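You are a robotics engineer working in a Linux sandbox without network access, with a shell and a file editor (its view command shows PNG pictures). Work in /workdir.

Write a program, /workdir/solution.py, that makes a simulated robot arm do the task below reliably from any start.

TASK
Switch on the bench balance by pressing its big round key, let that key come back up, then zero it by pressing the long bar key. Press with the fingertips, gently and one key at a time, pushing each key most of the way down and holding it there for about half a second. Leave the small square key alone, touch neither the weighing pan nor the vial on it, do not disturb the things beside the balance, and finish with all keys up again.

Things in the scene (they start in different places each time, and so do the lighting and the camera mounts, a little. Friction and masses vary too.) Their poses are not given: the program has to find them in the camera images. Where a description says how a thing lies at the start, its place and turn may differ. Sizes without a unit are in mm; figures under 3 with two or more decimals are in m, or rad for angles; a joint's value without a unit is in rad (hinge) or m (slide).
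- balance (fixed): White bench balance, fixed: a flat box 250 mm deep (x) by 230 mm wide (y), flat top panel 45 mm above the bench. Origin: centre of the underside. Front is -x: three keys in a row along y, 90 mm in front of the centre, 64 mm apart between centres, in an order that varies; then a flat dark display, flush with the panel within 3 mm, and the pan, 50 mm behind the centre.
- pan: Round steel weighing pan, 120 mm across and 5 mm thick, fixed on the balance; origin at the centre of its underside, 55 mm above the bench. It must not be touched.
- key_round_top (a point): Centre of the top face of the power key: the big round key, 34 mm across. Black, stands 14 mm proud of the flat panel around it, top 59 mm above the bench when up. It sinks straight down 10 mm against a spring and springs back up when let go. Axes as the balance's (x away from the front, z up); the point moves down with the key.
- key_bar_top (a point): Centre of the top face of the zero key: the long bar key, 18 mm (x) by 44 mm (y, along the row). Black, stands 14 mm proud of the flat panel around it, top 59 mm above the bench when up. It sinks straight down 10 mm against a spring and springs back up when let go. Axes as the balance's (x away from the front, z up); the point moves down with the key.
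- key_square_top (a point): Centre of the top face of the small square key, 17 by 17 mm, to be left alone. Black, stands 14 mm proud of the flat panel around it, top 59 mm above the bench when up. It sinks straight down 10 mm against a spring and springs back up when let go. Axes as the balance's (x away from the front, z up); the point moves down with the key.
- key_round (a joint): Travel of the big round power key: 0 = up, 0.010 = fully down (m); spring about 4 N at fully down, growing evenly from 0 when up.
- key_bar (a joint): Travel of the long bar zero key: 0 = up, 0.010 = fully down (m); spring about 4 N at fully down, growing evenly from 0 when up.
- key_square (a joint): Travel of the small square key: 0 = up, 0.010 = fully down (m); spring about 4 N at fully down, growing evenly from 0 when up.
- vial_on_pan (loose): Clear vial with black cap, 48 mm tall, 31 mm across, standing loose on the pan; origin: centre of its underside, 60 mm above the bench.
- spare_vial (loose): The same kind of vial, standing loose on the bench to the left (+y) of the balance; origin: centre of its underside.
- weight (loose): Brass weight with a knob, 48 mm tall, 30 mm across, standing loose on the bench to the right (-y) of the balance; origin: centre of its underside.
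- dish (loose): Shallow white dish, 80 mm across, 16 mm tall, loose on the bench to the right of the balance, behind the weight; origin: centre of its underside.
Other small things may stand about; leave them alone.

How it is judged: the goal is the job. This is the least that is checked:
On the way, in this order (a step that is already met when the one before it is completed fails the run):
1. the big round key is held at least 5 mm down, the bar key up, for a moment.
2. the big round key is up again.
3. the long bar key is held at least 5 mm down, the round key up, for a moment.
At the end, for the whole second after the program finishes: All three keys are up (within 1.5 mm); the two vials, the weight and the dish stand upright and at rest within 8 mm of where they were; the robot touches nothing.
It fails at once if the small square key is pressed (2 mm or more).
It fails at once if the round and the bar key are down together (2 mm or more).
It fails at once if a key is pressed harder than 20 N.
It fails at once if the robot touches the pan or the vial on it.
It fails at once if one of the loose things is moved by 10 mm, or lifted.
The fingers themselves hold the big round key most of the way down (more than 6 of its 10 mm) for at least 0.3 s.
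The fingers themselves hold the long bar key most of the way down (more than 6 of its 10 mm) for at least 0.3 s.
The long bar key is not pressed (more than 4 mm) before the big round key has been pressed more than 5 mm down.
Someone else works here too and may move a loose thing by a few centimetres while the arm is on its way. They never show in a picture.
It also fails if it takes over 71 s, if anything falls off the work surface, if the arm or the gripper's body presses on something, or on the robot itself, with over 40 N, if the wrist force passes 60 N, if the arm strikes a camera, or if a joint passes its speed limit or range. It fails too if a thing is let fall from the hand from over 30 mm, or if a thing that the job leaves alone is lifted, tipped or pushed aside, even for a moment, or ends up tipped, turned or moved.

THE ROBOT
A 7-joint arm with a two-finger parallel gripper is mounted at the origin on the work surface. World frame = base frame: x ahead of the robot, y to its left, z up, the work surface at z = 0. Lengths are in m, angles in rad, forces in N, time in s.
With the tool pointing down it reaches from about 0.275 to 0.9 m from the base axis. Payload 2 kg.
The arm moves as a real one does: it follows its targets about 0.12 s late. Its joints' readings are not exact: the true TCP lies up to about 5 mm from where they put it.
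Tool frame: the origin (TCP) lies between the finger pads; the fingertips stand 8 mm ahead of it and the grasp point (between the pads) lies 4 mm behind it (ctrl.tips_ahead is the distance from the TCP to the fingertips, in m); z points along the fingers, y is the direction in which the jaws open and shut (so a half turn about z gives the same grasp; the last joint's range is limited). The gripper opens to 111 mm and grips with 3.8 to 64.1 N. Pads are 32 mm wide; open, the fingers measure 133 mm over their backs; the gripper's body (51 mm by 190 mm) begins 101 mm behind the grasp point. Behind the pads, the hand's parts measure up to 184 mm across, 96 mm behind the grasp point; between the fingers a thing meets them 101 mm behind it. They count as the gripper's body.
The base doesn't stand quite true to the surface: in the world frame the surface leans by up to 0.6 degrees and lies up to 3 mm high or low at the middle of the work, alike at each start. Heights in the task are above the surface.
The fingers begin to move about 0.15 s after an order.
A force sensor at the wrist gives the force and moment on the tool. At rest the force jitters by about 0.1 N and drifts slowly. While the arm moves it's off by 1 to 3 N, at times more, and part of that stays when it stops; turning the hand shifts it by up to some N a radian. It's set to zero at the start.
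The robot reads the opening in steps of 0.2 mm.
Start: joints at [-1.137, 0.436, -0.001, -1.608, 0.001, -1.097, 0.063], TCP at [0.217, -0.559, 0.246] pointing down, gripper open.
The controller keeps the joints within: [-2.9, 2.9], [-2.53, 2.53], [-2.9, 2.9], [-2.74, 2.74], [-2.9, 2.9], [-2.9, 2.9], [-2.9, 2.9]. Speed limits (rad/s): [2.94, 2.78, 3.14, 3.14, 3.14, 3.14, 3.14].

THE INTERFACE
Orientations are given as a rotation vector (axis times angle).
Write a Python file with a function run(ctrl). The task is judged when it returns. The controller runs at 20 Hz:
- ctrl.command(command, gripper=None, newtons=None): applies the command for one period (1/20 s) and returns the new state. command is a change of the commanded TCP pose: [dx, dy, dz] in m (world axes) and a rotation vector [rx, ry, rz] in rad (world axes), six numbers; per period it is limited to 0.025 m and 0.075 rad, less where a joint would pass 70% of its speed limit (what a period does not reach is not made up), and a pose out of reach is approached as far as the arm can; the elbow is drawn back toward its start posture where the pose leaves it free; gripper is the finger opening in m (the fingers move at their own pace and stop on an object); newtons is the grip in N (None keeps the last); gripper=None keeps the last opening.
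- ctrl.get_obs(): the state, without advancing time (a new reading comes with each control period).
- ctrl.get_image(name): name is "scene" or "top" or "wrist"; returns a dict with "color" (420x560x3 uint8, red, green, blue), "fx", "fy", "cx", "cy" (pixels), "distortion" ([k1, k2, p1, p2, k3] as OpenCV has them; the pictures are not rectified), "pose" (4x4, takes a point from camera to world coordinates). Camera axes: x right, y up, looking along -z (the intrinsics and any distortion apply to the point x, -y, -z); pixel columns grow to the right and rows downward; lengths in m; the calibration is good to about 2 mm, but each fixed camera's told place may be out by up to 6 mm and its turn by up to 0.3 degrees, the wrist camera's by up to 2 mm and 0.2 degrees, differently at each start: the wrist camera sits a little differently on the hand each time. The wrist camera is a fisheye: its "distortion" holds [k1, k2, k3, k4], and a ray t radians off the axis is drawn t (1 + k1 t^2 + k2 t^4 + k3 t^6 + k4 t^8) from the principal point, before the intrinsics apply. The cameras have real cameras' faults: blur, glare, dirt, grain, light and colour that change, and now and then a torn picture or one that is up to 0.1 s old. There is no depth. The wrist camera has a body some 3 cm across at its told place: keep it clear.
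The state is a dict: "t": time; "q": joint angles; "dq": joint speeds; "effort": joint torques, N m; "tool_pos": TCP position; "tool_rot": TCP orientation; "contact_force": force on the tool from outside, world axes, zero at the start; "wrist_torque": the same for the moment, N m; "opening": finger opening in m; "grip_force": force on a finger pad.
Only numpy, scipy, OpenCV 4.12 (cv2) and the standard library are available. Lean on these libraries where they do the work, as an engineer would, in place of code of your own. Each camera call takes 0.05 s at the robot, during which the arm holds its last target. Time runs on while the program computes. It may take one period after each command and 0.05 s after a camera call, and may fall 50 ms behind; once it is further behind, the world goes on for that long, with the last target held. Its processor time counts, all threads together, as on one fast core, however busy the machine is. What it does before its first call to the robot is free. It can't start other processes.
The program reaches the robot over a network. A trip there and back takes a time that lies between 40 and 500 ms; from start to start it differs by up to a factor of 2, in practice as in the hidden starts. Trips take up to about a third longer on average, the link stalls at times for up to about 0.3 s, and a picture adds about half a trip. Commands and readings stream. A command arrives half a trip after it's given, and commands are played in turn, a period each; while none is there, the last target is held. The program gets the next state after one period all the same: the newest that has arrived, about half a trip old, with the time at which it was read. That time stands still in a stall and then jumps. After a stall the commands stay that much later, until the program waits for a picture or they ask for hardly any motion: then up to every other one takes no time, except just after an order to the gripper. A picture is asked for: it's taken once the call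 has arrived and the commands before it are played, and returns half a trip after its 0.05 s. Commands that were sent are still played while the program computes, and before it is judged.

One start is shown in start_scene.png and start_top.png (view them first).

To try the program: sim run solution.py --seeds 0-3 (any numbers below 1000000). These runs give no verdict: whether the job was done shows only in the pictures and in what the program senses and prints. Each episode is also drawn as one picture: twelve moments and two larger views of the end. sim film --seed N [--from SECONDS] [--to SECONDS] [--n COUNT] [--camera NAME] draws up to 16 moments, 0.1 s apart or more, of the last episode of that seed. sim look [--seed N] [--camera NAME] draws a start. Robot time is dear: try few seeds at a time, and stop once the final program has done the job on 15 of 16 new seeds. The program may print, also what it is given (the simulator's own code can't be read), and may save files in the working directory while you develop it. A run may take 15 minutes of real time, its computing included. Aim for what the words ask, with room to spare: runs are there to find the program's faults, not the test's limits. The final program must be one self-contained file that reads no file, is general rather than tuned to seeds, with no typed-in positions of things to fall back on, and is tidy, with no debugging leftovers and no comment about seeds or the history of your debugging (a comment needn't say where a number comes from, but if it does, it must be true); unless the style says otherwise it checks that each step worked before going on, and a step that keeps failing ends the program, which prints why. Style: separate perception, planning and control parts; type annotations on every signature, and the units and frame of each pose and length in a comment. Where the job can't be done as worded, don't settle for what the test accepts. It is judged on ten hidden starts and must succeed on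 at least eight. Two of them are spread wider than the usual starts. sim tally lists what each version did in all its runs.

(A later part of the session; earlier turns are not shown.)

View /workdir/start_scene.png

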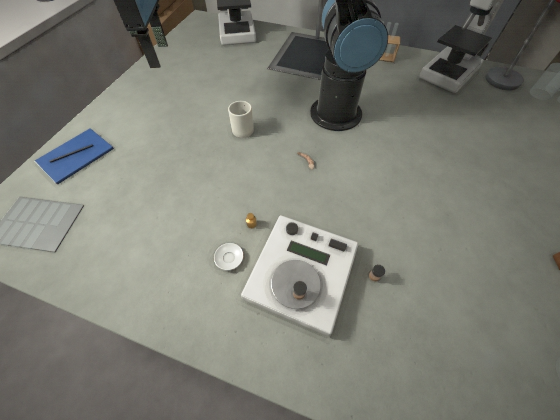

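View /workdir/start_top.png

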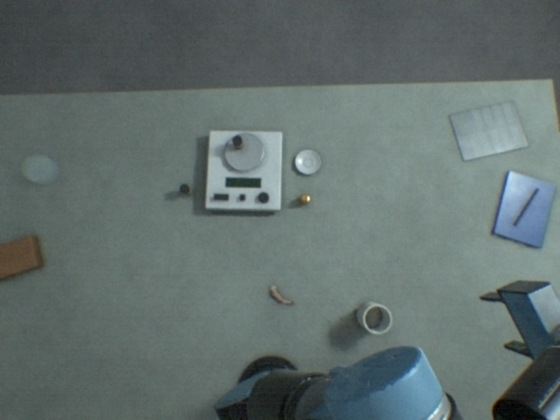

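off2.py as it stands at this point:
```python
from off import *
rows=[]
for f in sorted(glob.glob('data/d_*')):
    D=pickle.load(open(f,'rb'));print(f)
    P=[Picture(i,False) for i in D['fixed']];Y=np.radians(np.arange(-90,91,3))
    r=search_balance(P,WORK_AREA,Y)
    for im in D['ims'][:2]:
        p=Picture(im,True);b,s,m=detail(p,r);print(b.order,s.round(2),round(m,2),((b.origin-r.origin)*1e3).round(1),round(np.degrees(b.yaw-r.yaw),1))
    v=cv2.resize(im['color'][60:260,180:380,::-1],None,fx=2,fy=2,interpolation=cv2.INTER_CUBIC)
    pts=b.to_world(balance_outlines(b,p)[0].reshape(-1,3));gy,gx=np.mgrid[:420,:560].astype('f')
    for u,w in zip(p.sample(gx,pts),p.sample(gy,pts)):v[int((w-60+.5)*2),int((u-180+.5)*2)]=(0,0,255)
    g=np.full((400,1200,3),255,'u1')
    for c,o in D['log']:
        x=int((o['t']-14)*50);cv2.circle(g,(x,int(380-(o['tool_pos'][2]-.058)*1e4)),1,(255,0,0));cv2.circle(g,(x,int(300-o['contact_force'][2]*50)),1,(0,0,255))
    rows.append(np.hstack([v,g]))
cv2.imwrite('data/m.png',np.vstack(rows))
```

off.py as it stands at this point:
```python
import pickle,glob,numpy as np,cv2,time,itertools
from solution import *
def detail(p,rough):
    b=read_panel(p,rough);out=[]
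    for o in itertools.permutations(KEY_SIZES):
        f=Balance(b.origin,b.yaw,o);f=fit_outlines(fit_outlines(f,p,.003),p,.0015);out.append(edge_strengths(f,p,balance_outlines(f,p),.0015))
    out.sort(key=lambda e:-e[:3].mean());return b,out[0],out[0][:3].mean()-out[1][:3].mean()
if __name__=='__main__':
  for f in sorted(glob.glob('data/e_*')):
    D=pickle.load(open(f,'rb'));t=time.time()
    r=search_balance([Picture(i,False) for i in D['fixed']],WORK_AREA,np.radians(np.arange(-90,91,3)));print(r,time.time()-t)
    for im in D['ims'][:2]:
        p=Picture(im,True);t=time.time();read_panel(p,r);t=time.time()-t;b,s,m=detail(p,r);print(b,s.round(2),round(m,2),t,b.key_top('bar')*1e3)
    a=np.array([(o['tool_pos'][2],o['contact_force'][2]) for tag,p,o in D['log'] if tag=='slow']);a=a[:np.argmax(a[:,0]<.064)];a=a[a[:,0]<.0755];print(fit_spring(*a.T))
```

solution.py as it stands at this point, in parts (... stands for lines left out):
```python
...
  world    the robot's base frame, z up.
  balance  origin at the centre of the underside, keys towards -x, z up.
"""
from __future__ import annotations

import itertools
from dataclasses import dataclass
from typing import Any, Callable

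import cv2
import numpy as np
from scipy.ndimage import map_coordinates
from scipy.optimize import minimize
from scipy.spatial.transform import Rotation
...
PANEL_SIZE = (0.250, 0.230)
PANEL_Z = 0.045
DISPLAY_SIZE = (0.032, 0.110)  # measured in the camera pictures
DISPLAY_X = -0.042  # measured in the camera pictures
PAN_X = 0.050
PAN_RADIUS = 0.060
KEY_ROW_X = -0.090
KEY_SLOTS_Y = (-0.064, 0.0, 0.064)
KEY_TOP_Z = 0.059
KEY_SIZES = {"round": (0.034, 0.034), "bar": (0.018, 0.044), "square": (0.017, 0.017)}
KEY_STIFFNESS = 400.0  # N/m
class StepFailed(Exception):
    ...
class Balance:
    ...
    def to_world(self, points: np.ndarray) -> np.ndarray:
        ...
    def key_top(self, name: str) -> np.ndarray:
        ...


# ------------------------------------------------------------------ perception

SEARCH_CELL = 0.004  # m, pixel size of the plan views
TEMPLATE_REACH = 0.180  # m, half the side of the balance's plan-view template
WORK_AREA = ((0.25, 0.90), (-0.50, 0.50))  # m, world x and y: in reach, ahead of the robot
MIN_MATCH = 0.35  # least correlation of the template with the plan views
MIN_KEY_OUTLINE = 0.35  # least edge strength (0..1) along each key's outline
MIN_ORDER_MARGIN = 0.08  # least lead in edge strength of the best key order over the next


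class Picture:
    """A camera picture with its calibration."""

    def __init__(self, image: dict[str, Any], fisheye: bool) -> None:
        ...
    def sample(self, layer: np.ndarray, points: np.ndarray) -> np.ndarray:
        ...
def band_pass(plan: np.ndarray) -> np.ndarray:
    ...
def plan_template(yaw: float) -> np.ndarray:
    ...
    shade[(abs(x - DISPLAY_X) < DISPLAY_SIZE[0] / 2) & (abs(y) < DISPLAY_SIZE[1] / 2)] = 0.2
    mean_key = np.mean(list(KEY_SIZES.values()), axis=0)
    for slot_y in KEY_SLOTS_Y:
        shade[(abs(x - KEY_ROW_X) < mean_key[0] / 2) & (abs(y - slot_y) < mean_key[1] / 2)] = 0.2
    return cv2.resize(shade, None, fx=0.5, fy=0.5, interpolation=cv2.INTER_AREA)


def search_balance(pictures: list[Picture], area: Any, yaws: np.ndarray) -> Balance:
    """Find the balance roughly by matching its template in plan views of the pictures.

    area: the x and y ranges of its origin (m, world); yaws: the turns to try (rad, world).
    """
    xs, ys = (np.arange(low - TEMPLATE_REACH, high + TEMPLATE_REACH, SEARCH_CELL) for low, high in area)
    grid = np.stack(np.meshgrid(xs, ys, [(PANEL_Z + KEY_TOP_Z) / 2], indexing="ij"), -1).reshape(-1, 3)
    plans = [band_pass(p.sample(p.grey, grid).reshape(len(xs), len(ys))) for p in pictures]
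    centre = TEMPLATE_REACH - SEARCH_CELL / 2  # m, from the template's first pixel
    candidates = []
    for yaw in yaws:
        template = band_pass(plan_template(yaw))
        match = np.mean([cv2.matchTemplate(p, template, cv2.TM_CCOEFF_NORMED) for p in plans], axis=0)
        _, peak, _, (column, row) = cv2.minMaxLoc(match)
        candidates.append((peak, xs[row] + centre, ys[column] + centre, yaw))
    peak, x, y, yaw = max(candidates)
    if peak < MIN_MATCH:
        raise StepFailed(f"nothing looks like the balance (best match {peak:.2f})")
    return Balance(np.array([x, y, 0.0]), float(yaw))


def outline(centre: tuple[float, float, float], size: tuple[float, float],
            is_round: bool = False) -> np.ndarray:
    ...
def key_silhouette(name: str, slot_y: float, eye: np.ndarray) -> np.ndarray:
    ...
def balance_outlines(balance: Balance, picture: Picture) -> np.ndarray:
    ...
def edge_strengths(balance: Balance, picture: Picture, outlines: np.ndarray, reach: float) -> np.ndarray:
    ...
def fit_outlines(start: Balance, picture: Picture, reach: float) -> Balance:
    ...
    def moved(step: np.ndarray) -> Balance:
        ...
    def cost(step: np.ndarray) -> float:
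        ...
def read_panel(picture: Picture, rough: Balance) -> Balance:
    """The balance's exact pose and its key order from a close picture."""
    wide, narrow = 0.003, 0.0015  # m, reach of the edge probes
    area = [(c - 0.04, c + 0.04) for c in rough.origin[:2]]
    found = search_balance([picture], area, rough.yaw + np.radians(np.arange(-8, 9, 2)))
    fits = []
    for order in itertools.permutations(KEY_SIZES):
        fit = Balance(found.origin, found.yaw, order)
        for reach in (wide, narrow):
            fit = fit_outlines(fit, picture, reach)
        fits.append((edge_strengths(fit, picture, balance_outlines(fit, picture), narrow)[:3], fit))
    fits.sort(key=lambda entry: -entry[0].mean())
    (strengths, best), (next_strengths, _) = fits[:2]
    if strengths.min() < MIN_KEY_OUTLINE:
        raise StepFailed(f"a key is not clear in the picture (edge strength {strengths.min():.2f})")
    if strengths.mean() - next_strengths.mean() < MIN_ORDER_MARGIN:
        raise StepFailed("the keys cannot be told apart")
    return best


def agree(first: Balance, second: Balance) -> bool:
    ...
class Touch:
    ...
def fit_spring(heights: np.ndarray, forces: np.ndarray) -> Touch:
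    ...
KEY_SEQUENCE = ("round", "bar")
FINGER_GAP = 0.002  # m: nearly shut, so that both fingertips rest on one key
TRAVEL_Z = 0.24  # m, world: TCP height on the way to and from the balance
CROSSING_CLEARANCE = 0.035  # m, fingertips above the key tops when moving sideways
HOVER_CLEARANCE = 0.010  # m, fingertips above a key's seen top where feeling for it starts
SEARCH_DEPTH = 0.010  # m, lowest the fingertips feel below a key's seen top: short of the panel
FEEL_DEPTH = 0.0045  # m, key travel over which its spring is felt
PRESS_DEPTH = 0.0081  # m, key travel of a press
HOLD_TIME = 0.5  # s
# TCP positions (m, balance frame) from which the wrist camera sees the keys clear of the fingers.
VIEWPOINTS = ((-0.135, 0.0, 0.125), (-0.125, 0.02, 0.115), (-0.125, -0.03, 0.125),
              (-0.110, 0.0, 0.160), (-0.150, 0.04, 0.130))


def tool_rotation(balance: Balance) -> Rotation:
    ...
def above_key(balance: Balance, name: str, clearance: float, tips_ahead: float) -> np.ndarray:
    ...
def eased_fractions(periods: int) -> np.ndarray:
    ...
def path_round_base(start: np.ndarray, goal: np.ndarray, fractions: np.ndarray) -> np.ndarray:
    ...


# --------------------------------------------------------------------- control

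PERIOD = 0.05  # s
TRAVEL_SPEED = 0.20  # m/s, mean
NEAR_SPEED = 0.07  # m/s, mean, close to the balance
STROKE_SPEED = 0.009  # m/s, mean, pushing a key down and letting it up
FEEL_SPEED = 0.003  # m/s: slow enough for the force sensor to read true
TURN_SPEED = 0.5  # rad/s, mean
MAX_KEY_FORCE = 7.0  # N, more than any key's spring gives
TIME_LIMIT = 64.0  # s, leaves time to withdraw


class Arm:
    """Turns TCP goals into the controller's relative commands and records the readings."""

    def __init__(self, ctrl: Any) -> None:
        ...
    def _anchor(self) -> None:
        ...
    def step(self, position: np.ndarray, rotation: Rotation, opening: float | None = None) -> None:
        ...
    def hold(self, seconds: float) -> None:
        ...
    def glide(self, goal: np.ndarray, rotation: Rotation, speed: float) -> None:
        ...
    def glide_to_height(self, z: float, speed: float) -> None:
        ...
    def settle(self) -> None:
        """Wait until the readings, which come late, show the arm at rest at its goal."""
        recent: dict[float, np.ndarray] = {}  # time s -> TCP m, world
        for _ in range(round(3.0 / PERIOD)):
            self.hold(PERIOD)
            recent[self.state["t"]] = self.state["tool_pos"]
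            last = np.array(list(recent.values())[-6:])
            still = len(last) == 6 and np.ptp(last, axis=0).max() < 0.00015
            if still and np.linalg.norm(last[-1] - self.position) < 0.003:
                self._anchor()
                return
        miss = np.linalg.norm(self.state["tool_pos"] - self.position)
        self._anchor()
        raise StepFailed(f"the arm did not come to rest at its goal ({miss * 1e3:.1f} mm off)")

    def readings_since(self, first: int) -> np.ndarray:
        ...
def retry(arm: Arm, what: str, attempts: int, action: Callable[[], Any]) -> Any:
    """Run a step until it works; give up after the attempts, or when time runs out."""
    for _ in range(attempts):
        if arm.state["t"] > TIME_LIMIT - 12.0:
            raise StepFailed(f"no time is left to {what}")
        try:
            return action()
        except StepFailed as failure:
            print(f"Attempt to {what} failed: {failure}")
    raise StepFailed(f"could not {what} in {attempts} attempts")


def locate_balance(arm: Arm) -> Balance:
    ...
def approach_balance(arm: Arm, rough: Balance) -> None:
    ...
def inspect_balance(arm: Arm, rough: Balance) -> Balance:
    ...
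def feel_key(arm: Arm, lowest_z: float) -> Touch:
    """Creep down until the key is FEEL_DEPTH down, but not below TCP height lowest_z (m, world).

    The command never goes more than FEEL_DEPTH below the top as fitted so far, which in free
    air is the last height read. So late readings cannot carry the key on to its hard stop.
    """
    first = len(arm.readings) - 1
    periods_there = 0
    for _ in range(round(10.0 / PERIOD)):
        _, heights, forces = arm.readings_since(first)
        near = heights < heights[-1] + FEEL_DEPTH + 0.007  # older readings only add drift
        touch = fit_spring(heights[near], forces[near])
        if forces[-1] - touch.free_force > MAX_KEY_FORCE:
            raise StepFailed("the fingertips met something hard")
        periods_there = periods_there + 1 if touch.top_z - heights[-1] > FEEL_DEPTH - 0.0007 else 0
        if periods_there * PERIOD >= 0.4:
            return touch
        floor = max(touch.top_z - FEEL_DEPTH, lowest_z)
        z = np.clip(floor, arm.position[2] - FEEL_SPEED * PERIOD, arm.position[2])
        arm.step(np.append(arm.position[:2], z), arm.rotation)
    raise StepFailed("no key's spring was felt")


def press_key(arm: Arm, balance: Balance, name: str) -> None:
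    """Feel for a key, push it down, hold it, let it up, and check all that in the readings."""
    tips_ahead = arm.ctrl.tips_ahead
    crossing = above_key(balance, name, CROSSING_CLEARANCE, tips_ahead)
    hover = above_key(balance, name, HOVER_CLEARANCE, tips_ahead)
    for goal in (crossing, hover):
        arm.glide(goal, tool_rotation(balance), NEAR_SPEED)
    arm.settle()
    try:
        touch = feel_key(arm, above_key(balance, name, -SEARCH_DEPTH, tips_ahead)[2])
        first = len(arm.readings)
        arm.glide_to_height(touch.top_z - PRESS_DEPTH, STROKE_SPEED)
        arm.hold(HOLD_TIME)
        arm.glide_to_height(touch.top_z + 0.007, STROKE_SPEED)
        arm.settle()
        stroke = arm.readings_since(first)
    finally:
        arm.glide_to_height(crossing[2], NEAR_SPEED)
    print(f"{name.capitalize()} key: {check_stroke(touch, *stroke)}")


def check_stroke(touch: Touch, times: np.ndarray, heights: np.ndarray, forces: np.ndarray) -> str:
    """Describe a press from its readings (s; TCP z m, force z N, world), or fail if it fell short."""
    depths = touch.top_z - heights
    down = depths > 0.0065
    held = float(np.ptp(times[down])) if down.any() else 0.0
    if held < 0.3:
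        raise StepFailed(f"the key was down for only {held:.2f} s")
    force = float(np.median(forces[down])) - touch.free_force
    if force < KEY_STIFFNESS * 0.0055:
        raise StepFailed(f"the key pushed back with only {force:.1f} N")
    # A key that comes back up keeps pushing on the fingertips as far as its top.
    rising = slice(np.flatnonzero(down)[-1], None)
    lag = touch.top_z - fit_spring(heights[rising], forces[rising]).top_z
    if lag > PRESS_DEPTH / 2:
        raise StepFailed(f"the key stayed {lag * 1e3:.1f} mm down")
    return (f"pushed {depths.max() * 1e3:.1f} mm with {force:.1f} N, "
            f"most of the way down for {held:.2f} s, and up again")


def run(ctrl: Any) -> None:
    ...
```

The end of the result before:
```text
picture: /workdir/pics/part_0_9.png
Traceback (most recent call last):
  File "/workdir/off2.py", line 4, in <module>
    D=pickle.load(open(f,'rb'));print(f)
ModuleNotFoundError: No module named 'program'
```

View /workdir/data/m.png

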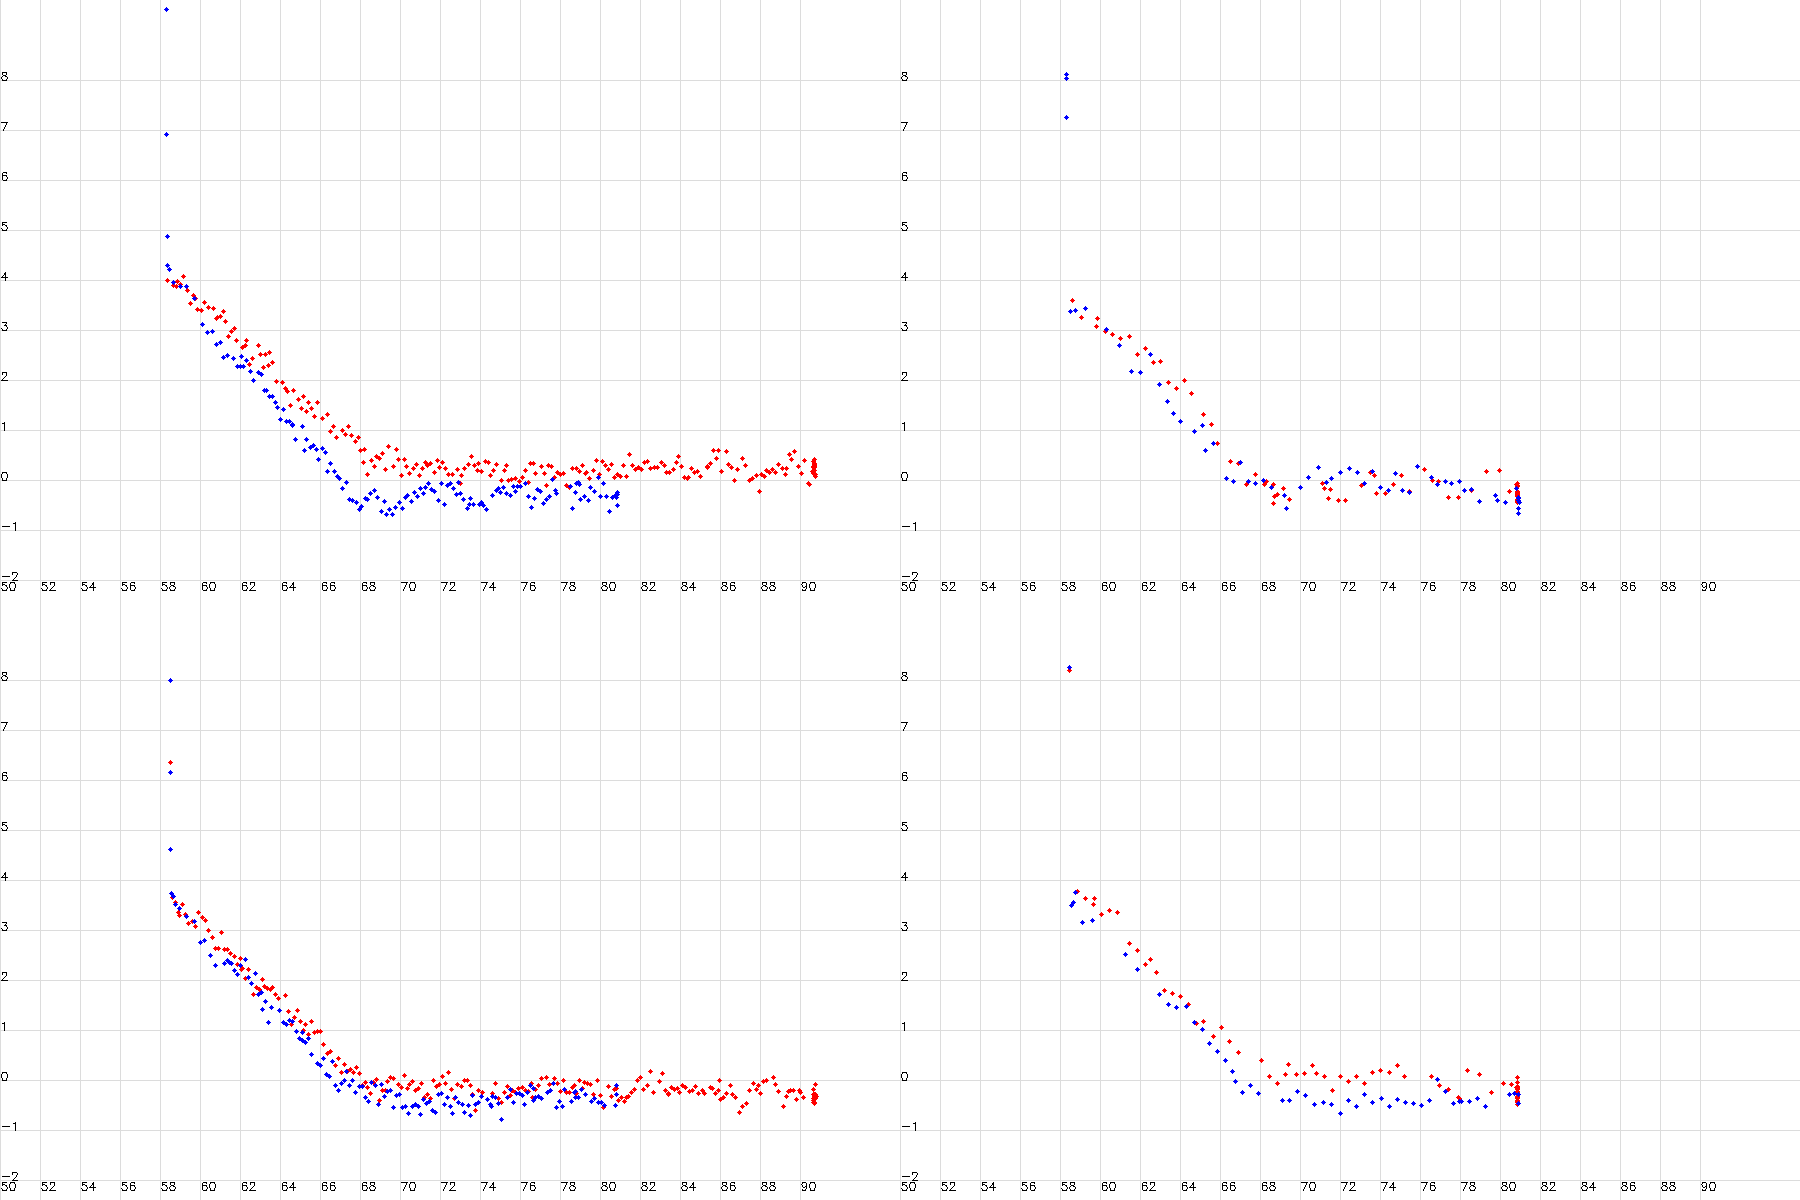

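```bash
cd /workdir; sed -i '1a import sys,solution;sys.modules["program"]=solution' off2.py; python3 off2.py
```

View /workdir/data/m.png

View /workdir/pics/part_0_9.png

```text
data/d_215121138.pkl
('round', 'bar', 'square') [0.46 0.46 0.52 0.65 0.3 ] 0.21 [ -0.1 -14.7   1. ] 0.1
('round', 'bar', 'square') [0.41 0.39 0.53 0.64 0.31] 0.19 [ -0.3 -14.4   1. ] 0.2
data/d_215121444.pkl
('round', 'square', 'bar') [0.52 0.54 0.56 0.72 0.39] 0.21 [ -0.5 -10.8   1.5] 0.5
('round', 'square', 'bar') [0.5  0.55 0.61 0.73 0.38] 0.22 [ -1.  -10.6   1.8] 0.5
data/d_215122431.pkl
('round', 'bar', 'square') [0.43 0.6  0.5  0.68 0.36] 0.19 [ -0.7 -12.5   1.1] -1.9
('round', 'bar', 'square') [0.43 0.59 0.5  0.67 0.37] 0.19 [ -0.9 -12.4   1.3] -2.0
data/d_215123081.pkl
('round', 'square', 'bar') [0.38 0.51 0.58 0.67 0.37] 0.19 [ 6.7 -1.8 -0.4] 0.3
('round', 'square', 'bar') [0.39 0.49 0.59 0.65 0.37] 0.19 [ 6.4 -1.7 -0.3] 0.3
```

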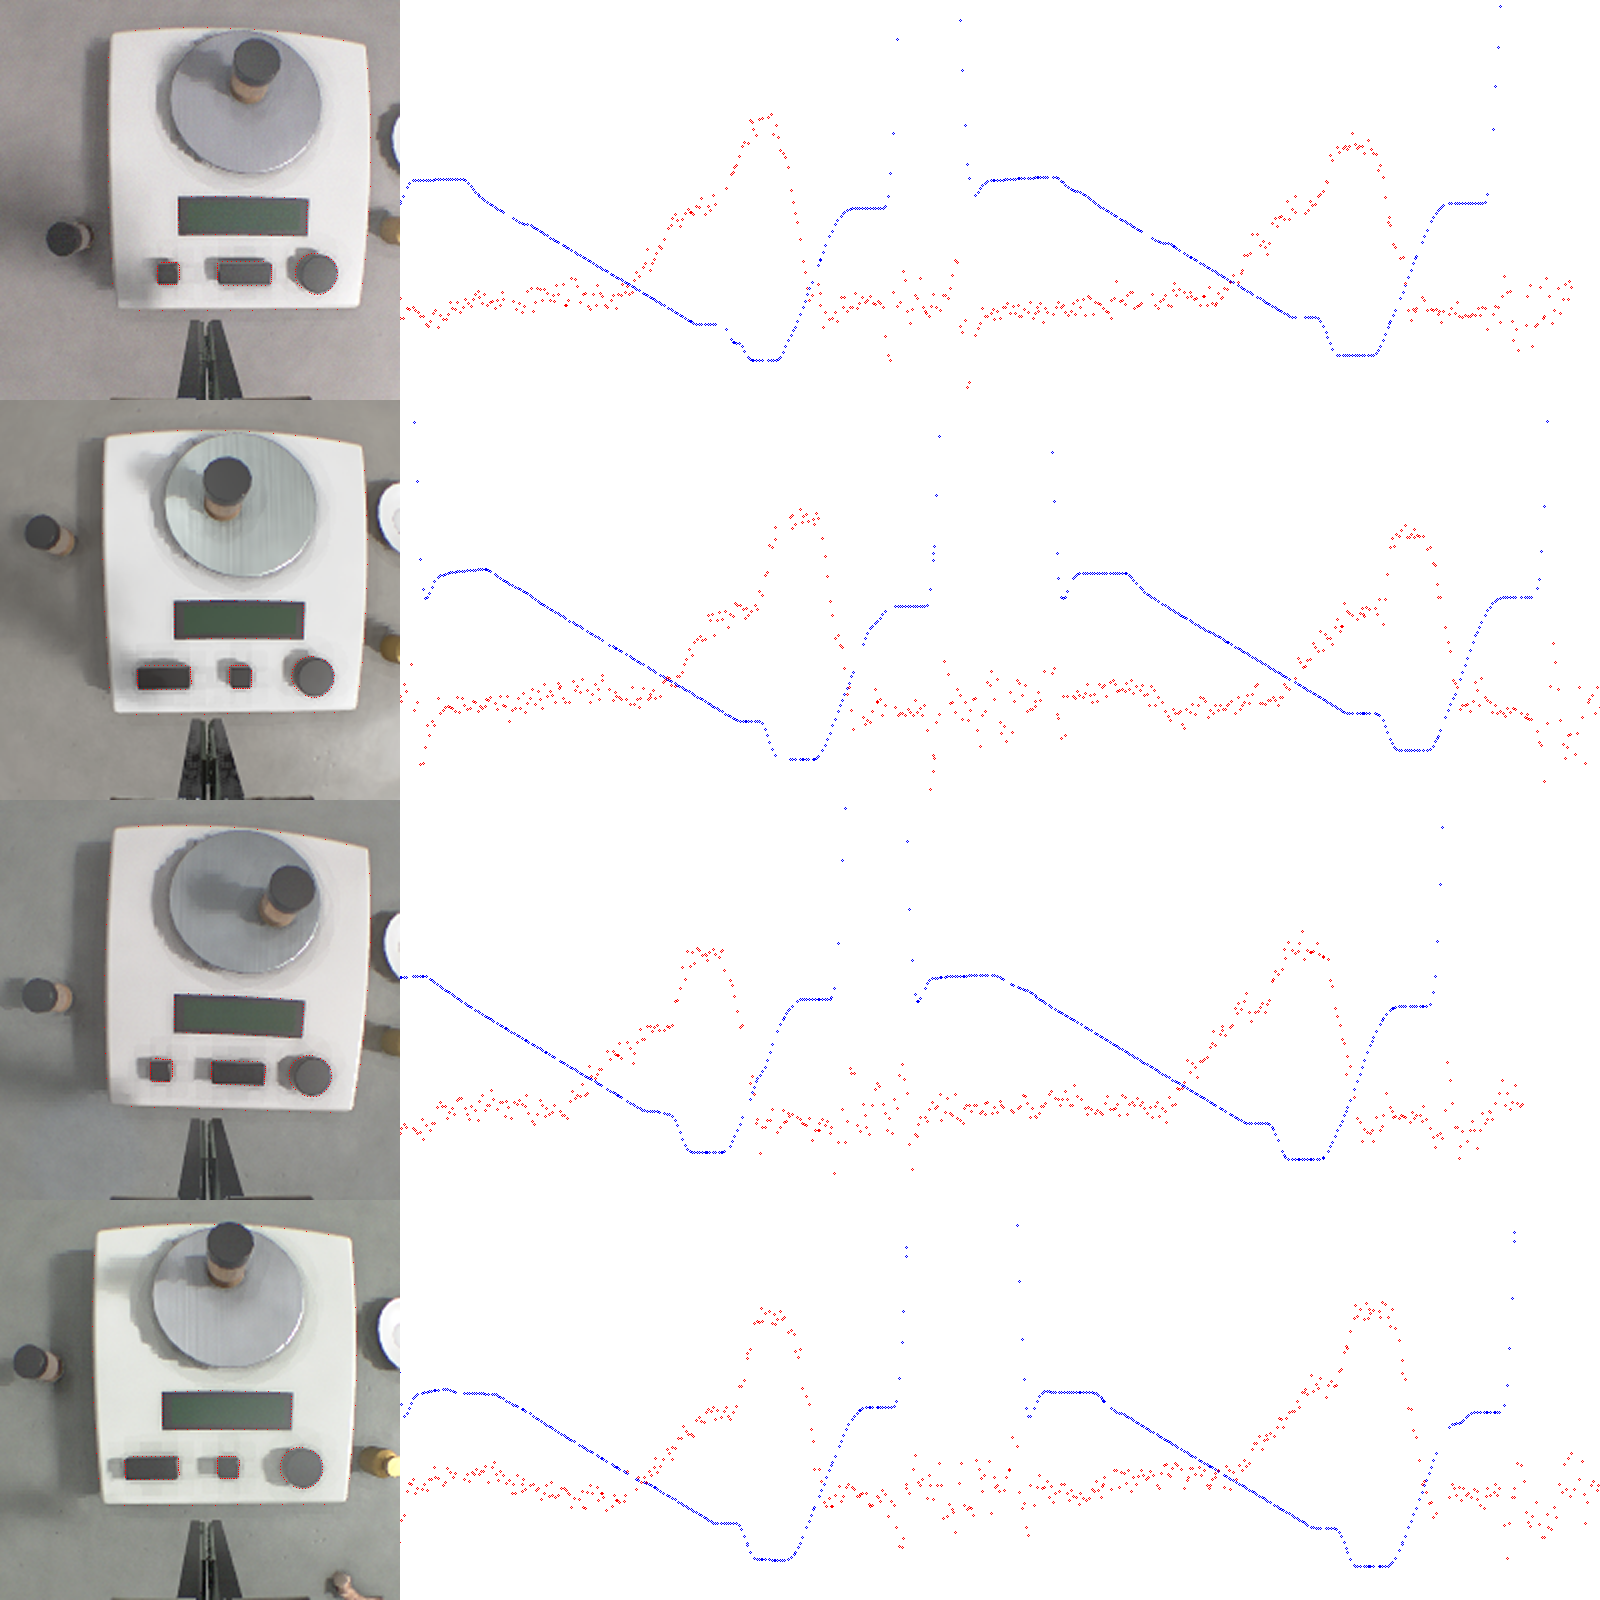

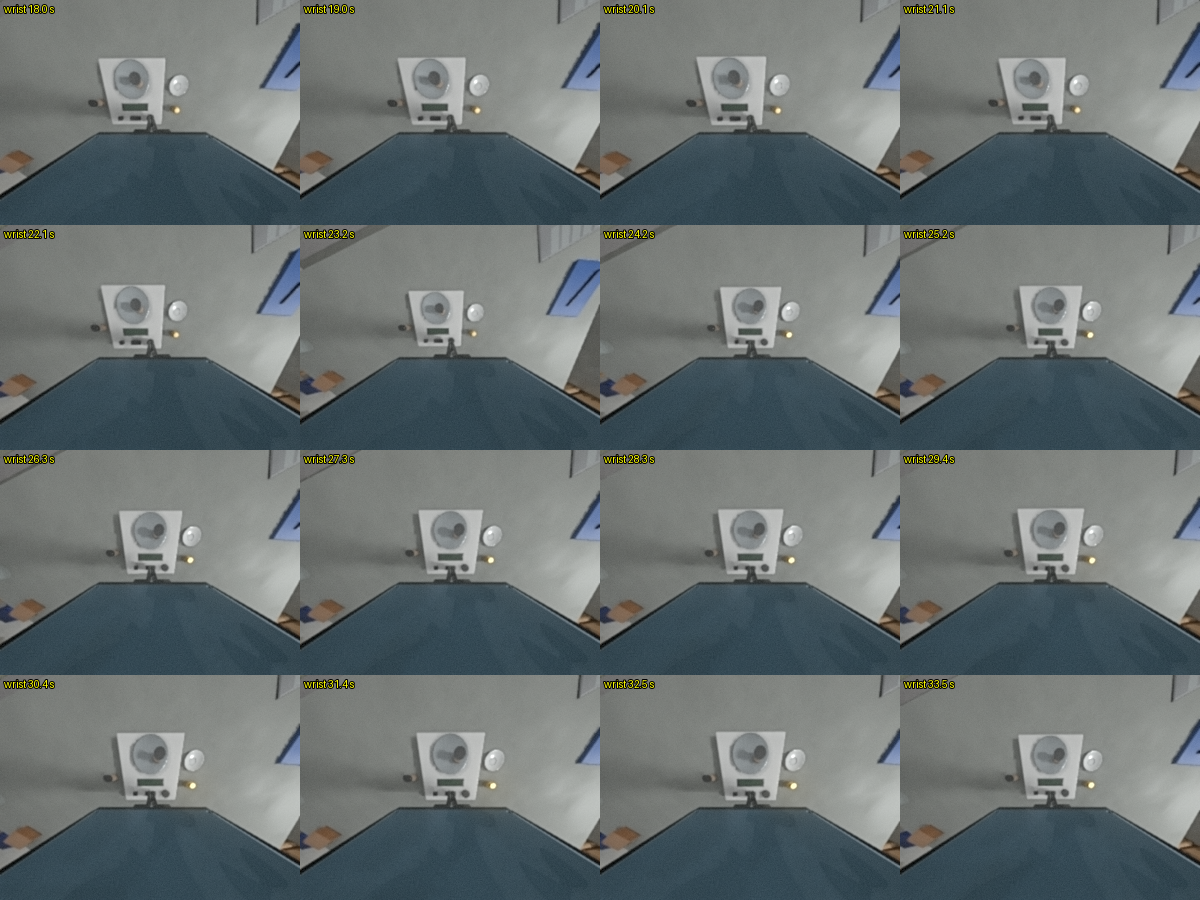

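```bash
cd /workdir; python3 - <<'E'
s=open('solution.py').read()
def r(a,b):
    global s
    assert s.count(a)==1,a
    s=s.replace(a,b)
r('MIN_KEY_OUTLINE = 0.35','MIN_KEY_OUTLINE = 0.12')
r('MIN_ORDER_MARGIN = 0.08  # least lead in edge strength of the best key order over the next','MIN_ORDER_LEAD = 1.15  # least ratio of edge strengths, best key order to next best')
r('strengths.mean() - next_strengths.mean() < MIN_ORDER_MARGIN','strengths.mean() < MIN_ORDER_LEAD * next_strengths.mean()')
r('MIN_MATCH = 0.35','MIN_MATCH = 0.30')
r('PRESS_DEPTH = 0.0081  # m, key travel of a press','PRESS_DEPTH = 0.0079  # m, key travel of a press, of 0.010 to the hard stop')
r('HOLD_TIME = 0.5  # s','HOLD_TIME = 0.4  # s; the slow ends of the two strokes bring the hold to about half a second')
r('STROKE_SPEED =','LOWERING_SPEED = 0.03  # m/s, mean, down to just above a key\nSTROKE_SPEED =')
r('''    for goal in (crossing, hover):
        arm.glide(goal, tool_rotation(balance), NEAR_SPEED)
''','''    arm.glide(crossing, tool_rotation(balance), NEAR_SPEED)
    arm.glide_to_height(hover[2], LOWERING_SPEED)
''')
r('''crossing = above_key(balance, name, CROSSING_CLEARANCE, tips_ahead)
    hover = above_key(balance, name, HOVER_CLEARANCE, tips_ahead)
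''','''crossing, hover, lowest = (  # TCP positions: m, world
        above_key(balance, name, clearance, tips_ahead)
        for clearance in (CROSSING_CLEARANCE, HOVER_CLEARANCE, -SEARCH_DEPTH))
''')
r('feel_key(arm, above_key(balance, name, -SEARCH_DEPTH, tips_ahead)[2])','feel_key(arm, lowest[2])')
r('TIME_LIMIT = 64.0  # s, leaves time to withdraw','LATEST_ATTEMPT = 53.0  # s: an attempt begun later could not end in time')
r('TIME_LIMIT - 12.0','LATEST_ATTEMPT')
r('round(3.0 / PERIOD)','round(4.0 / PERIOD)')
r('''.max() < 0.00015
            if still and np.linalg.norm(last[-1] - self.position) < 0.003:''','''.max() < REST_TOLERANCE
            if still and np.linalg.norm(last[-1] - self.position) < GOAL_TOLERANCE:''')
r('MAX_KEY_FORCE =','REST_TOLERANCE = 0.00015  # m, most the TCP moves over six readings when at rest\nGOAL_TOLERANCE = 0.004  # m, most the TCP may rest from its goal\nMAX_KEY_FORCE =')
r('area: Any,','area: Sequence[tuple[float, float]],\n                  ')
r('import Any, Callable','import Any, Callable, Sequence')
r('''    down = depths > 0.0065
''','''    down = depths > DOWN_DEPTH
''')
r('force < KEY_STIFFNESS * 0.0055','force < MIN_KEY_FORCE')
r('MAX_KEY_FORCE = 7.0','DOWN_DEPTH = 0.0065  # m, key travel that counts as most of the way down\nMIN_KEY_FORCE = 2.2  # N, least that a key pressed most of the way down pushes back\nMAX_KEY_FORCE = 7.0')
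r('FEEL_DEPTH + 0.007  # older readings only add drift','FEEL_DEPTH + 0.007  # m; older readings only add drift')
open('solution.py','w').write(s)
E
cat > off3.py <<'E'
from off import *
import sys,solution,collections;sys.modules["program"]=solution
rng=np.random.default_rng(0);Y=np.radians(np.arange(-90,91,3))
def degrade(im,c):
    a=im['color'].astype('f');a=cv2.GaussianBlur(a,(0,0),rng.uniform(.3,1.6));gy,gx=np.mgrid[:420,:560]
    g=rng.uniform(0,.7)*np.exp(-((gx-c[0]-rng.normal()*40)**2+(gy-c[1]-rng.normal()*30)**2)/2/rng.uniform(12,90)**2)[...,None]
    a=a*(1-g)+rng.choice([255,255,90])*g;a=a*rng.uniform(.35,1.5)+rng.normal(size=a.shape)*rng.uniform(0,12)
    return dict(im,color=a.clip(0,255).astype('u1'))
C=collections.Counter();E=[]
for f in sorted(glob.glob('data/[de]_*')):
    D=pickle.load(open(f,'rb'));P=[Picture(i,False) for i in D['fixed']];r=search_balance(P,WORK_AREA,Y)
    ref=read_panel(Picture(D['ims'][1],True),r)
    for k in range(25):
        try:b=read_panel(Picture(degrade(D['ims'][k%2],(280,190)),True),r)
        except StepFailed as e:C[str(e)[:20]]+=1;continue
        C['ok' if b.order==ref.order else 'WRONG']+=1;E.append(abs(b.key_top('round')-ref.key_top('round'))*1e3)
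    for k in range(6):
        try:b=search_balance([Picture(degrade(i,(280,220)),False) for i in (D['fixed'] if k>1 else D['fixed'][k:k+1])],WORK_AREA,Y)
        except StepFailed as e:C['coarse none']+=1;continue
        C['coarse ok' if np.linalg.norm(b.origin-ref.origin)<.025 and abs(b.yaw-ref.yaw)<.08 else 'coarse WRONG']+=1
print(C,np.percentile(E,[50,95,100],axis=0).round(1))
E
python3 off3.py
```

```text
Counter({'ok': 144, 'coarse ok': 36, 'a key is not clear i': 6}) [[0.2 0.1 0.2]
 [0.6 0.4 0.8]
 [0.9 0.9 1.7]]
```

```bash
cd /workdir; sim run solution.py --seeds 1000-1007
```

```text
seed 1000: ran (39.25 s, 0.41 s of it while the program computed)
  peaks (forces smoothed over 0.04 s; joint_speed as a share of its limit): {'wrist_N': 3.31, 'joint_speed': 0.15}
  printed:
    Round key: pushed 8.0 mm with 3.1 N, most of the way down for 0.92 s, and up again
    Bar key: pushed 7.9 mm with 3.1 N, most of the way down for 0.84 s, and up again
    Done: the balance is switched on and zeroed.
seed 1001: ran (40.22 s, 0.51 s of it while the program computed)
  peaks (forces smoothed over 0.04 s; joint_speed as a share of its limit): {'wrist_N': 3.87, 'joint_speed': 0.18}
  printed:
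    Round key: pushed 7.9 mm with 3.0 N, most of the way down for 0.87 s, and up again
    Bar key: pushed 8.0 mm with 3.3 N, most of the way down for 0.90 s, and up again
    Done: the balance is switched on and zeroed.
seed 1002: ran (39.45 s, 0.37 s of it while the program computed)
  peaks (forces smoothed over 0.04 s; joint_speed as a share of its limit): {'wrist_N': 3.35, 'joint_speed': 0.15}
  printed:
    Round key: pushed 8.0 mm with 2.8 N, most of the way down for 0.75 s, and up again
    Bar key: pushed 8.2 mm with 3.2 N, most of the way down for 0.89 s, and up again
    Done: the balance is switched on and zeroed.
seed 1003: ran (39.05 s, 0.45 s of it while the program computed)
  peaks (forces smoothed over 0.04 s; joint_speed as a share of its limit): {'wrist_N': 3.71, 'joint_speed': 0.19}
  printed:
    Round key: pushed 8.0 mm with 3.4 N, most of the way down for 0.84 s, and up again
    Bar key: pushed 7.9 mm with 3.2 N, most of the way down for 0.86 s, and up again
    Done: the balance is switched on and zeroed.
seed 1004: ran (42.09 s, 0.42 s of it while the program computed)
  peaks (forces smoothed over 0.04 s; joint_speed as a share of its limit): {'wrist_N': 3.91, 'joint_speed': 0.19}
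  printed:
    Round key: pushed 7.9 mm with 3.0 N, most of the way down for 0.84 s, and up again
    Bar key: pushed 7.9 mm with 3.0 N, most of the way down for 0.84 s, and up again
    Done: the balance is switched on and zeroed.
seed 1005: ran (42.48 s, 0.35 s of it while the program computed)
  peaks (forces smoothed over 0.04 s; joint_speed as a share of its limit): {'wrist_N': 3.9, 'joint_speed': 0.13}
  printed:
    Round key: pushed 7.9 mm with 3.0 N, most of the way down for 0.86 s, and up again
    Bar key: pushed 8.1 mm with 3.1 N, most of the way down for 0.92 s, and up again
    Done: the balance is switched on and zeroed.
seed 1006: ran (39.15 s, 0.38 s of it while the program computed)
  peaks (forces smoothed over 0.04 s; joint_speed as a share of its limit): {'wrist_N': 3.4, 'joint_speed': 0.17}
  printed:
    Round key: pushed 8.1 mm with 2.9 N, most of the way down for 0.92 s, and up again
    Bar key: pushed 7.9 mm with 3.3 N, most of the way down for 0.95 s, and up again
    Done: the balance is switched on and zeroed.
seed 1007: ran (37.23 s, 0.33 s of it while the program computed)
  peaks (forces smoothed over 0.04 s; joint_speed as a share of its limit): {'wrist_N': 3.1, 'joint_speed': 0.17}
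  printed:
    Round key: pushed 7.8 mm with 2.9 N, most of the way down for 0.88 s, and up again
    Bar key: pushed 7.7 mm with 2.9 N, most of the way down for 0.84 s, and up again
    Done: the balance is switched on and zeroed.
seed 1000 drawn, picture: /workdir/pics/film_15_1000.png
seed 1001 drawn, picture: /workdir/pics/film_15_1001.png
seed 1002 drawn, picture: /workdir/pics/film_15_1002.png
seed 1003 drawn, picture: /workdir/pics/film_15_1003.png
seed 1004 drawn, picture: /workdir/pics/film_15_1004.png
seed 1005 drawn, picture: /workdir/pics/film_15_1005.png
seed 1006 drawn, picture: /workdir/pics/film_15_1006.png
seed 1007 drawn, picture: /workdir/pics/film_15_1007.png
8 run
```

```bash
cd /workdir; sim run solution.py --seeds 1008-1015 | grep -v drawn; sim tally; sed -n '/^def feel_key/,$p' solution.py; grep -n -A2 'def search_balance' solution.py
```

```text
seed 1008: ran (39.96 s, 0.35 s of it while the program computed)
  peaks (forces smoothed over 0.04 s; joint_speed as a share of its limit): {'wrist_N': 3.32, 'joint_speed': 0.17}
  printed:
    Round key: pushed 7.9 mm with 2.8 N, most of the way down for 0.82 s, and up again
    Bar key: pushed 7.9 mm with 3.0 N, most of the way down for 0.89 s, and up again
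    Done: the balance is switched on and zeroed.
seed 1009: ran (39.07 s, 0.38 s of it while the program computed)
  peaks (forces smoothed over 0.04 s; joint_speed as a share of its limit): {'wrist_N': 3.68, 'joint_speed': 0.13}
  printed:
    Round key: pushed 7.9 mm with 2.9 N, most of the way down for 0.87 s, and up again
    Bar key: pushed 7.8 mm with 3.0 N, most of the way down for 0.80 s, and up again
    Done: the balance is switched on and zeroed.
seed 1010: ran (38.84 s, 0.36 s of it while the program computed)
  peaks (forces smoothed over 0.04 s; joint_speed as a share of its limit): {'wrist_N': 3.49, 'joint_speed': 0.17}
  printed:
    Round key: pushed 8.2 mm with 3.4 N, most of the way down for 0.90 s, and up again
    Bar key: pushed 7.9 mm with 3.4 N, most of the way down for 1.00 s, and up again
    Done: the balance is switched on and zeroed.
seed 1011: ran (38.68 s, 0.38 s of it while the program computed)
  peaks (forces smoothed over 0.04 s; joint_speed as a share of its limit): {'wrist_N': 3.43, 'joint_speed': 0.18}
  printed:
    Round key: pushed 8.2 mm with 3.3 N, most of the way down for 0.88 s, and up again
    Bar key: pushed 7.8 mm with 3.1 N, most of the way down for 0.93 s, and up again
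    Done: the balance is switched on and zeroed.
seed 1012: ran (38.43 s, 0.38 s of it while the program computed)
  peaks (forces smoothed over 0.04 s; joint_speed as a share of its limit): {'wrist_N': 3.59, 'joint_speed': 0.18}
  printed:
    Round key: pushed 7.8 mm with 3.1 N, most of the way down for 0.66 s, and up again
    Bar key: pushed 7.9 mm with 3.0 N, most of the way down for 0.84 s, and up again
    Done: the balance is switched on and zeroed.
seed 1013: ran (37.86 s, 0.34 s of it while the program computed)
  peaks (forces smoothed over 0.04 s; joint_speed as a share of its limit): {'wrist_N': 3.22, 'joint_speed': 0.15}
  printed:
    Round key: pushed 7.9 mm with 3.0 N, most of the way down for 0.87 s, and up again
    Bar key: pushed 7.9 mm with 3.2 N, most of the way down for 0.91 s, and up again
    Done: the balance is switched on and zeroed.
seed 1014: ran (40.41 s, 0.39 s of it while the program computed)
  peaks (forces smoothed over 0.04 s; joint_speed as a share of its limit): {'wrist_N': 3.52, 'joint_speed': 0.11}
  printed:
    Round key: pushed 8.0 mm with 3.1 N, most of the way down for 0.90 s, and up again
    Bar key: pushed 7.8 mm with 3.2 N, most of the way down for 0.80 s, and up again
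    Done: the balance is switched on and zeroed.
seed 1015: ran (39.16 s, 0.38 s of it while the program computed)
  peaks (forces smoothed over 0.04 s; joint_speed as a share of its limit): {'wrist_N': 3.41, 'joint_speed': 0.2}
  printed:
    Round key: pushed 7.8 mm with 3.0 N, most of the way down for 0.71 s, and up again
    Bar key: pushed 7.7 mm with 2.9 N, most of the way down for 0.89 s, and up again
    Done: the balance is switched on and zeroed.
8 run
version 1, probe.py: 1 runs, on seeds 0; peak wrist force 0 N, highest fall 0 mm, largest shift of a thing to be left alone 0 mm
version 2, ex1.py: 2 runs, on seeds 3-4; peak wrist force 39 N, highest fall 0 mm, largest shift of a thing to be left alone 0 mm
version 3, dev.py: 4 runs, on seeds 9,11,13-14; peak wrist force 4 N, highest fall 0 mm, largest shift of a thing to be left alone 0 mm
version 4, solution.py as it stands: 16 runs, on seeds 1000-1015; peak wrist force 4 N, highest fall 0 mm, largest shift of a thing to be left alone 0 mm
def feel_key(arm: Arm, lowest_z: float) -> Touch:
    """Creep down until the key is FEEL_DEPTH down, but not below TCP height lowest_z (m, world).

    The command never goes more than FEEL_DEPTH below the top as fitted so far, which in free
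    air is the last height read. So late readings cannot carry the key on to its hard stop.
    """
    first = len(arm.readings) - 1
    periods_there = 0
    for _ in range(round(10.0 / PERIOD)):
        _, heights, forces = arm.readings_since(first)
        near = heights < heights[-1] + FEEL_DEPTH + 0.007  # m; older readings only add drift
        touch = fit_spring(heights[near], forces[near])
        if forces[-1] - touch.free_force > MAX_KEY_FORCE:
            raise StepFailed("the fingertips met something hard")
        periods_there = periods_there + 1 if touch.top_z - heights[-1] > FEEL_DEPTH - 0.0007 else 0
        if periods_there * PERIOD >= 0.4:
            return touch
        floor = max(touch.top_z - FEEL_DEPTH, lowest_z)
        z = np.clip(floor, arm.position[2] - FEEL_SPEED * PERIOD, arm.position[2])
        arm.step(np.append(arm.position[:2], z), arm.rotation)
    raise StepFailed("no key's spring was felt")


def press_key(arm: Arm, balance: Balance, name: str) -> None:
    """Feel for a key, push it down, hold it, let it up, and check all that in the readings."""
    tips_ahead = arm.ctrl.tips_ahead
    crossing, hover, lowest = (  # TCP positions: m, world
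        above_key(balance, name, clearance, tips_ahead)
        for clearance in (CROSSING_CLEARANCE, HOVER_CLEARANCE, -SEARCH_DEPTH))
    arm.glide(crossing, tool_rotation(balance), NEAR_SPEED)
    arm.glide_to_height(hover[2], LOWERING_SPEED)
    arm.settle()
    try:
        touch = feel_key(arm, lowest[2])
        first = len(arm.readings)
        arm.glide_to_height(touch.top_z - PRESS_DEPTH, STROKE_SPEED)
        arm.hold(HOLD_TIME)
        arm.glide_to_height(touch.top_z + 0.007, STROKE_SPEED)
        arm.settle()
        stroke = arm.readings_since(first)
    finally:
        arm.glide_to_height(crossing[2], NEAR_SPEED)
    print(f"{name.capitalize()} key: {check_stroke(touch, *stroke)}")


def check_stroke(touch: Touch, times: np.ndarray, heights: np.ndarray, forces: np.ndarray) -> str:
    """Describe a press from its readings (s; TCP z m, force z N, world), or fail if it fell short."""
    depths = touch.top_z - heights
    down = depths > DOWN_DEPTH
    held = float(np.ptp(times[down])) if down.any() else 0.0
    if held < 0.3:
        raise StepFailed(f"the key was down for only {held:.2f} s")
    force = float(np.median(forces[down])) - touch.free_force
    if force < MIN_KEY_FORCE:
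        raise StepFailed(f"the key pushed back with only {force:.1f} N")
    # A key that comes back up keeps pushing on the fingertips as far as its top.
    rising = slice(np.flatnonzero(down)[-1], None)
    lag = touch.top_z - fit_spring(heights[rising], forces[rising]).top_z
    if lag > PRESS_DEPTH / 2:
        raise StepFailed(f"the key stayed {lag * 1e3:.1f} mm down")
    return (f"pushed {depths.max() * 1e3:.1f} mm with {force:.1f} N, "
            f"most of the way down for {held:.2f} s, and up again")


def run(ctrl: Any) -> None:
    """Do the task, or stop clear of the balance and say why."""
    arm = Arm(ctrl)
    try:
        rough = retry(arm, "find the balance", 3, lambda: locate_balance(arm))
        approach_balance(arm, rough)
        balance = inspect_balance(arm, rough)
        for name in KEY_SEQUENCE:
            retry(arm, f"press the {name} key", 2, lambda: press_key(arm, balance, name))
        print("Done: the balance is switched on and zeroed.")
    except StepFailed as failure:
        print(f"Stopped: {failure}")
    arm.glide_to_height(TRAVEL_Z, TRAVEL_SPEED / 2)
    arm.hold(0.5)
110:def search_balance(pictures: list[Picture], area: Sequence[tuple[float, float]],
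111-                   yaws: np.ndarray) -> Balance:
112-    """Find the balance roughly by matching its template in plan views of the pictures.
```

```bash
cd /workdir; for s in $(seq 1000 1015); do sim film --seed $s --from 20 --to 32 --n 2 --camera wrist; done | awk '{print $2}' > data/l.txt; python3 -c "
import cv2,numpy as np
T=[]
for f in open('data/l.txt').read().split():
    a=cv2.imread(f);h,w=a.shape[:2]
    tw=h*4//3
    T.append(np.hstack([cv2.resize(a[int(h*.2):int(h*.65),k*tw+int(tw*.3):k*tw+int(tw*.7)],(240,200),interpolation=cv2.INTER_CUBIC) for k in(0,1)]+[np.zeros((200,10,3),'u1')]))
print(a.shape);cv2.imwrite('data/m.png',np.vstack([np.hstack(T[i:i+4]) for i in range(0,16,4)]))"
```

View /workdir/data/m.png

```text
(450, 1200, 3)
```

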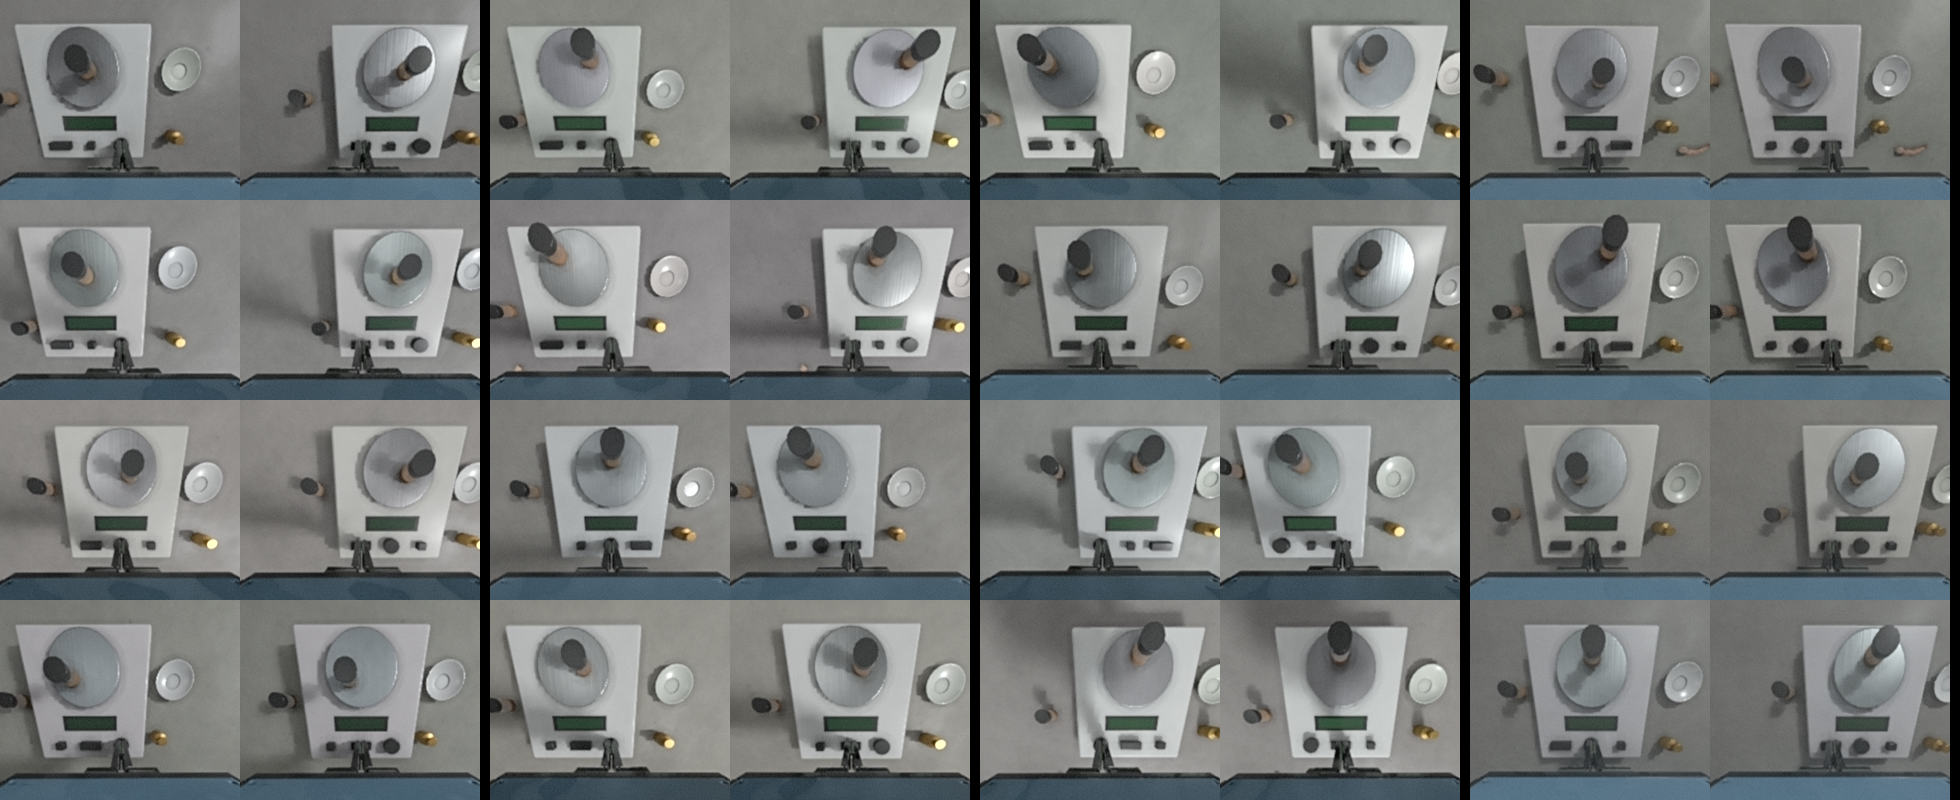

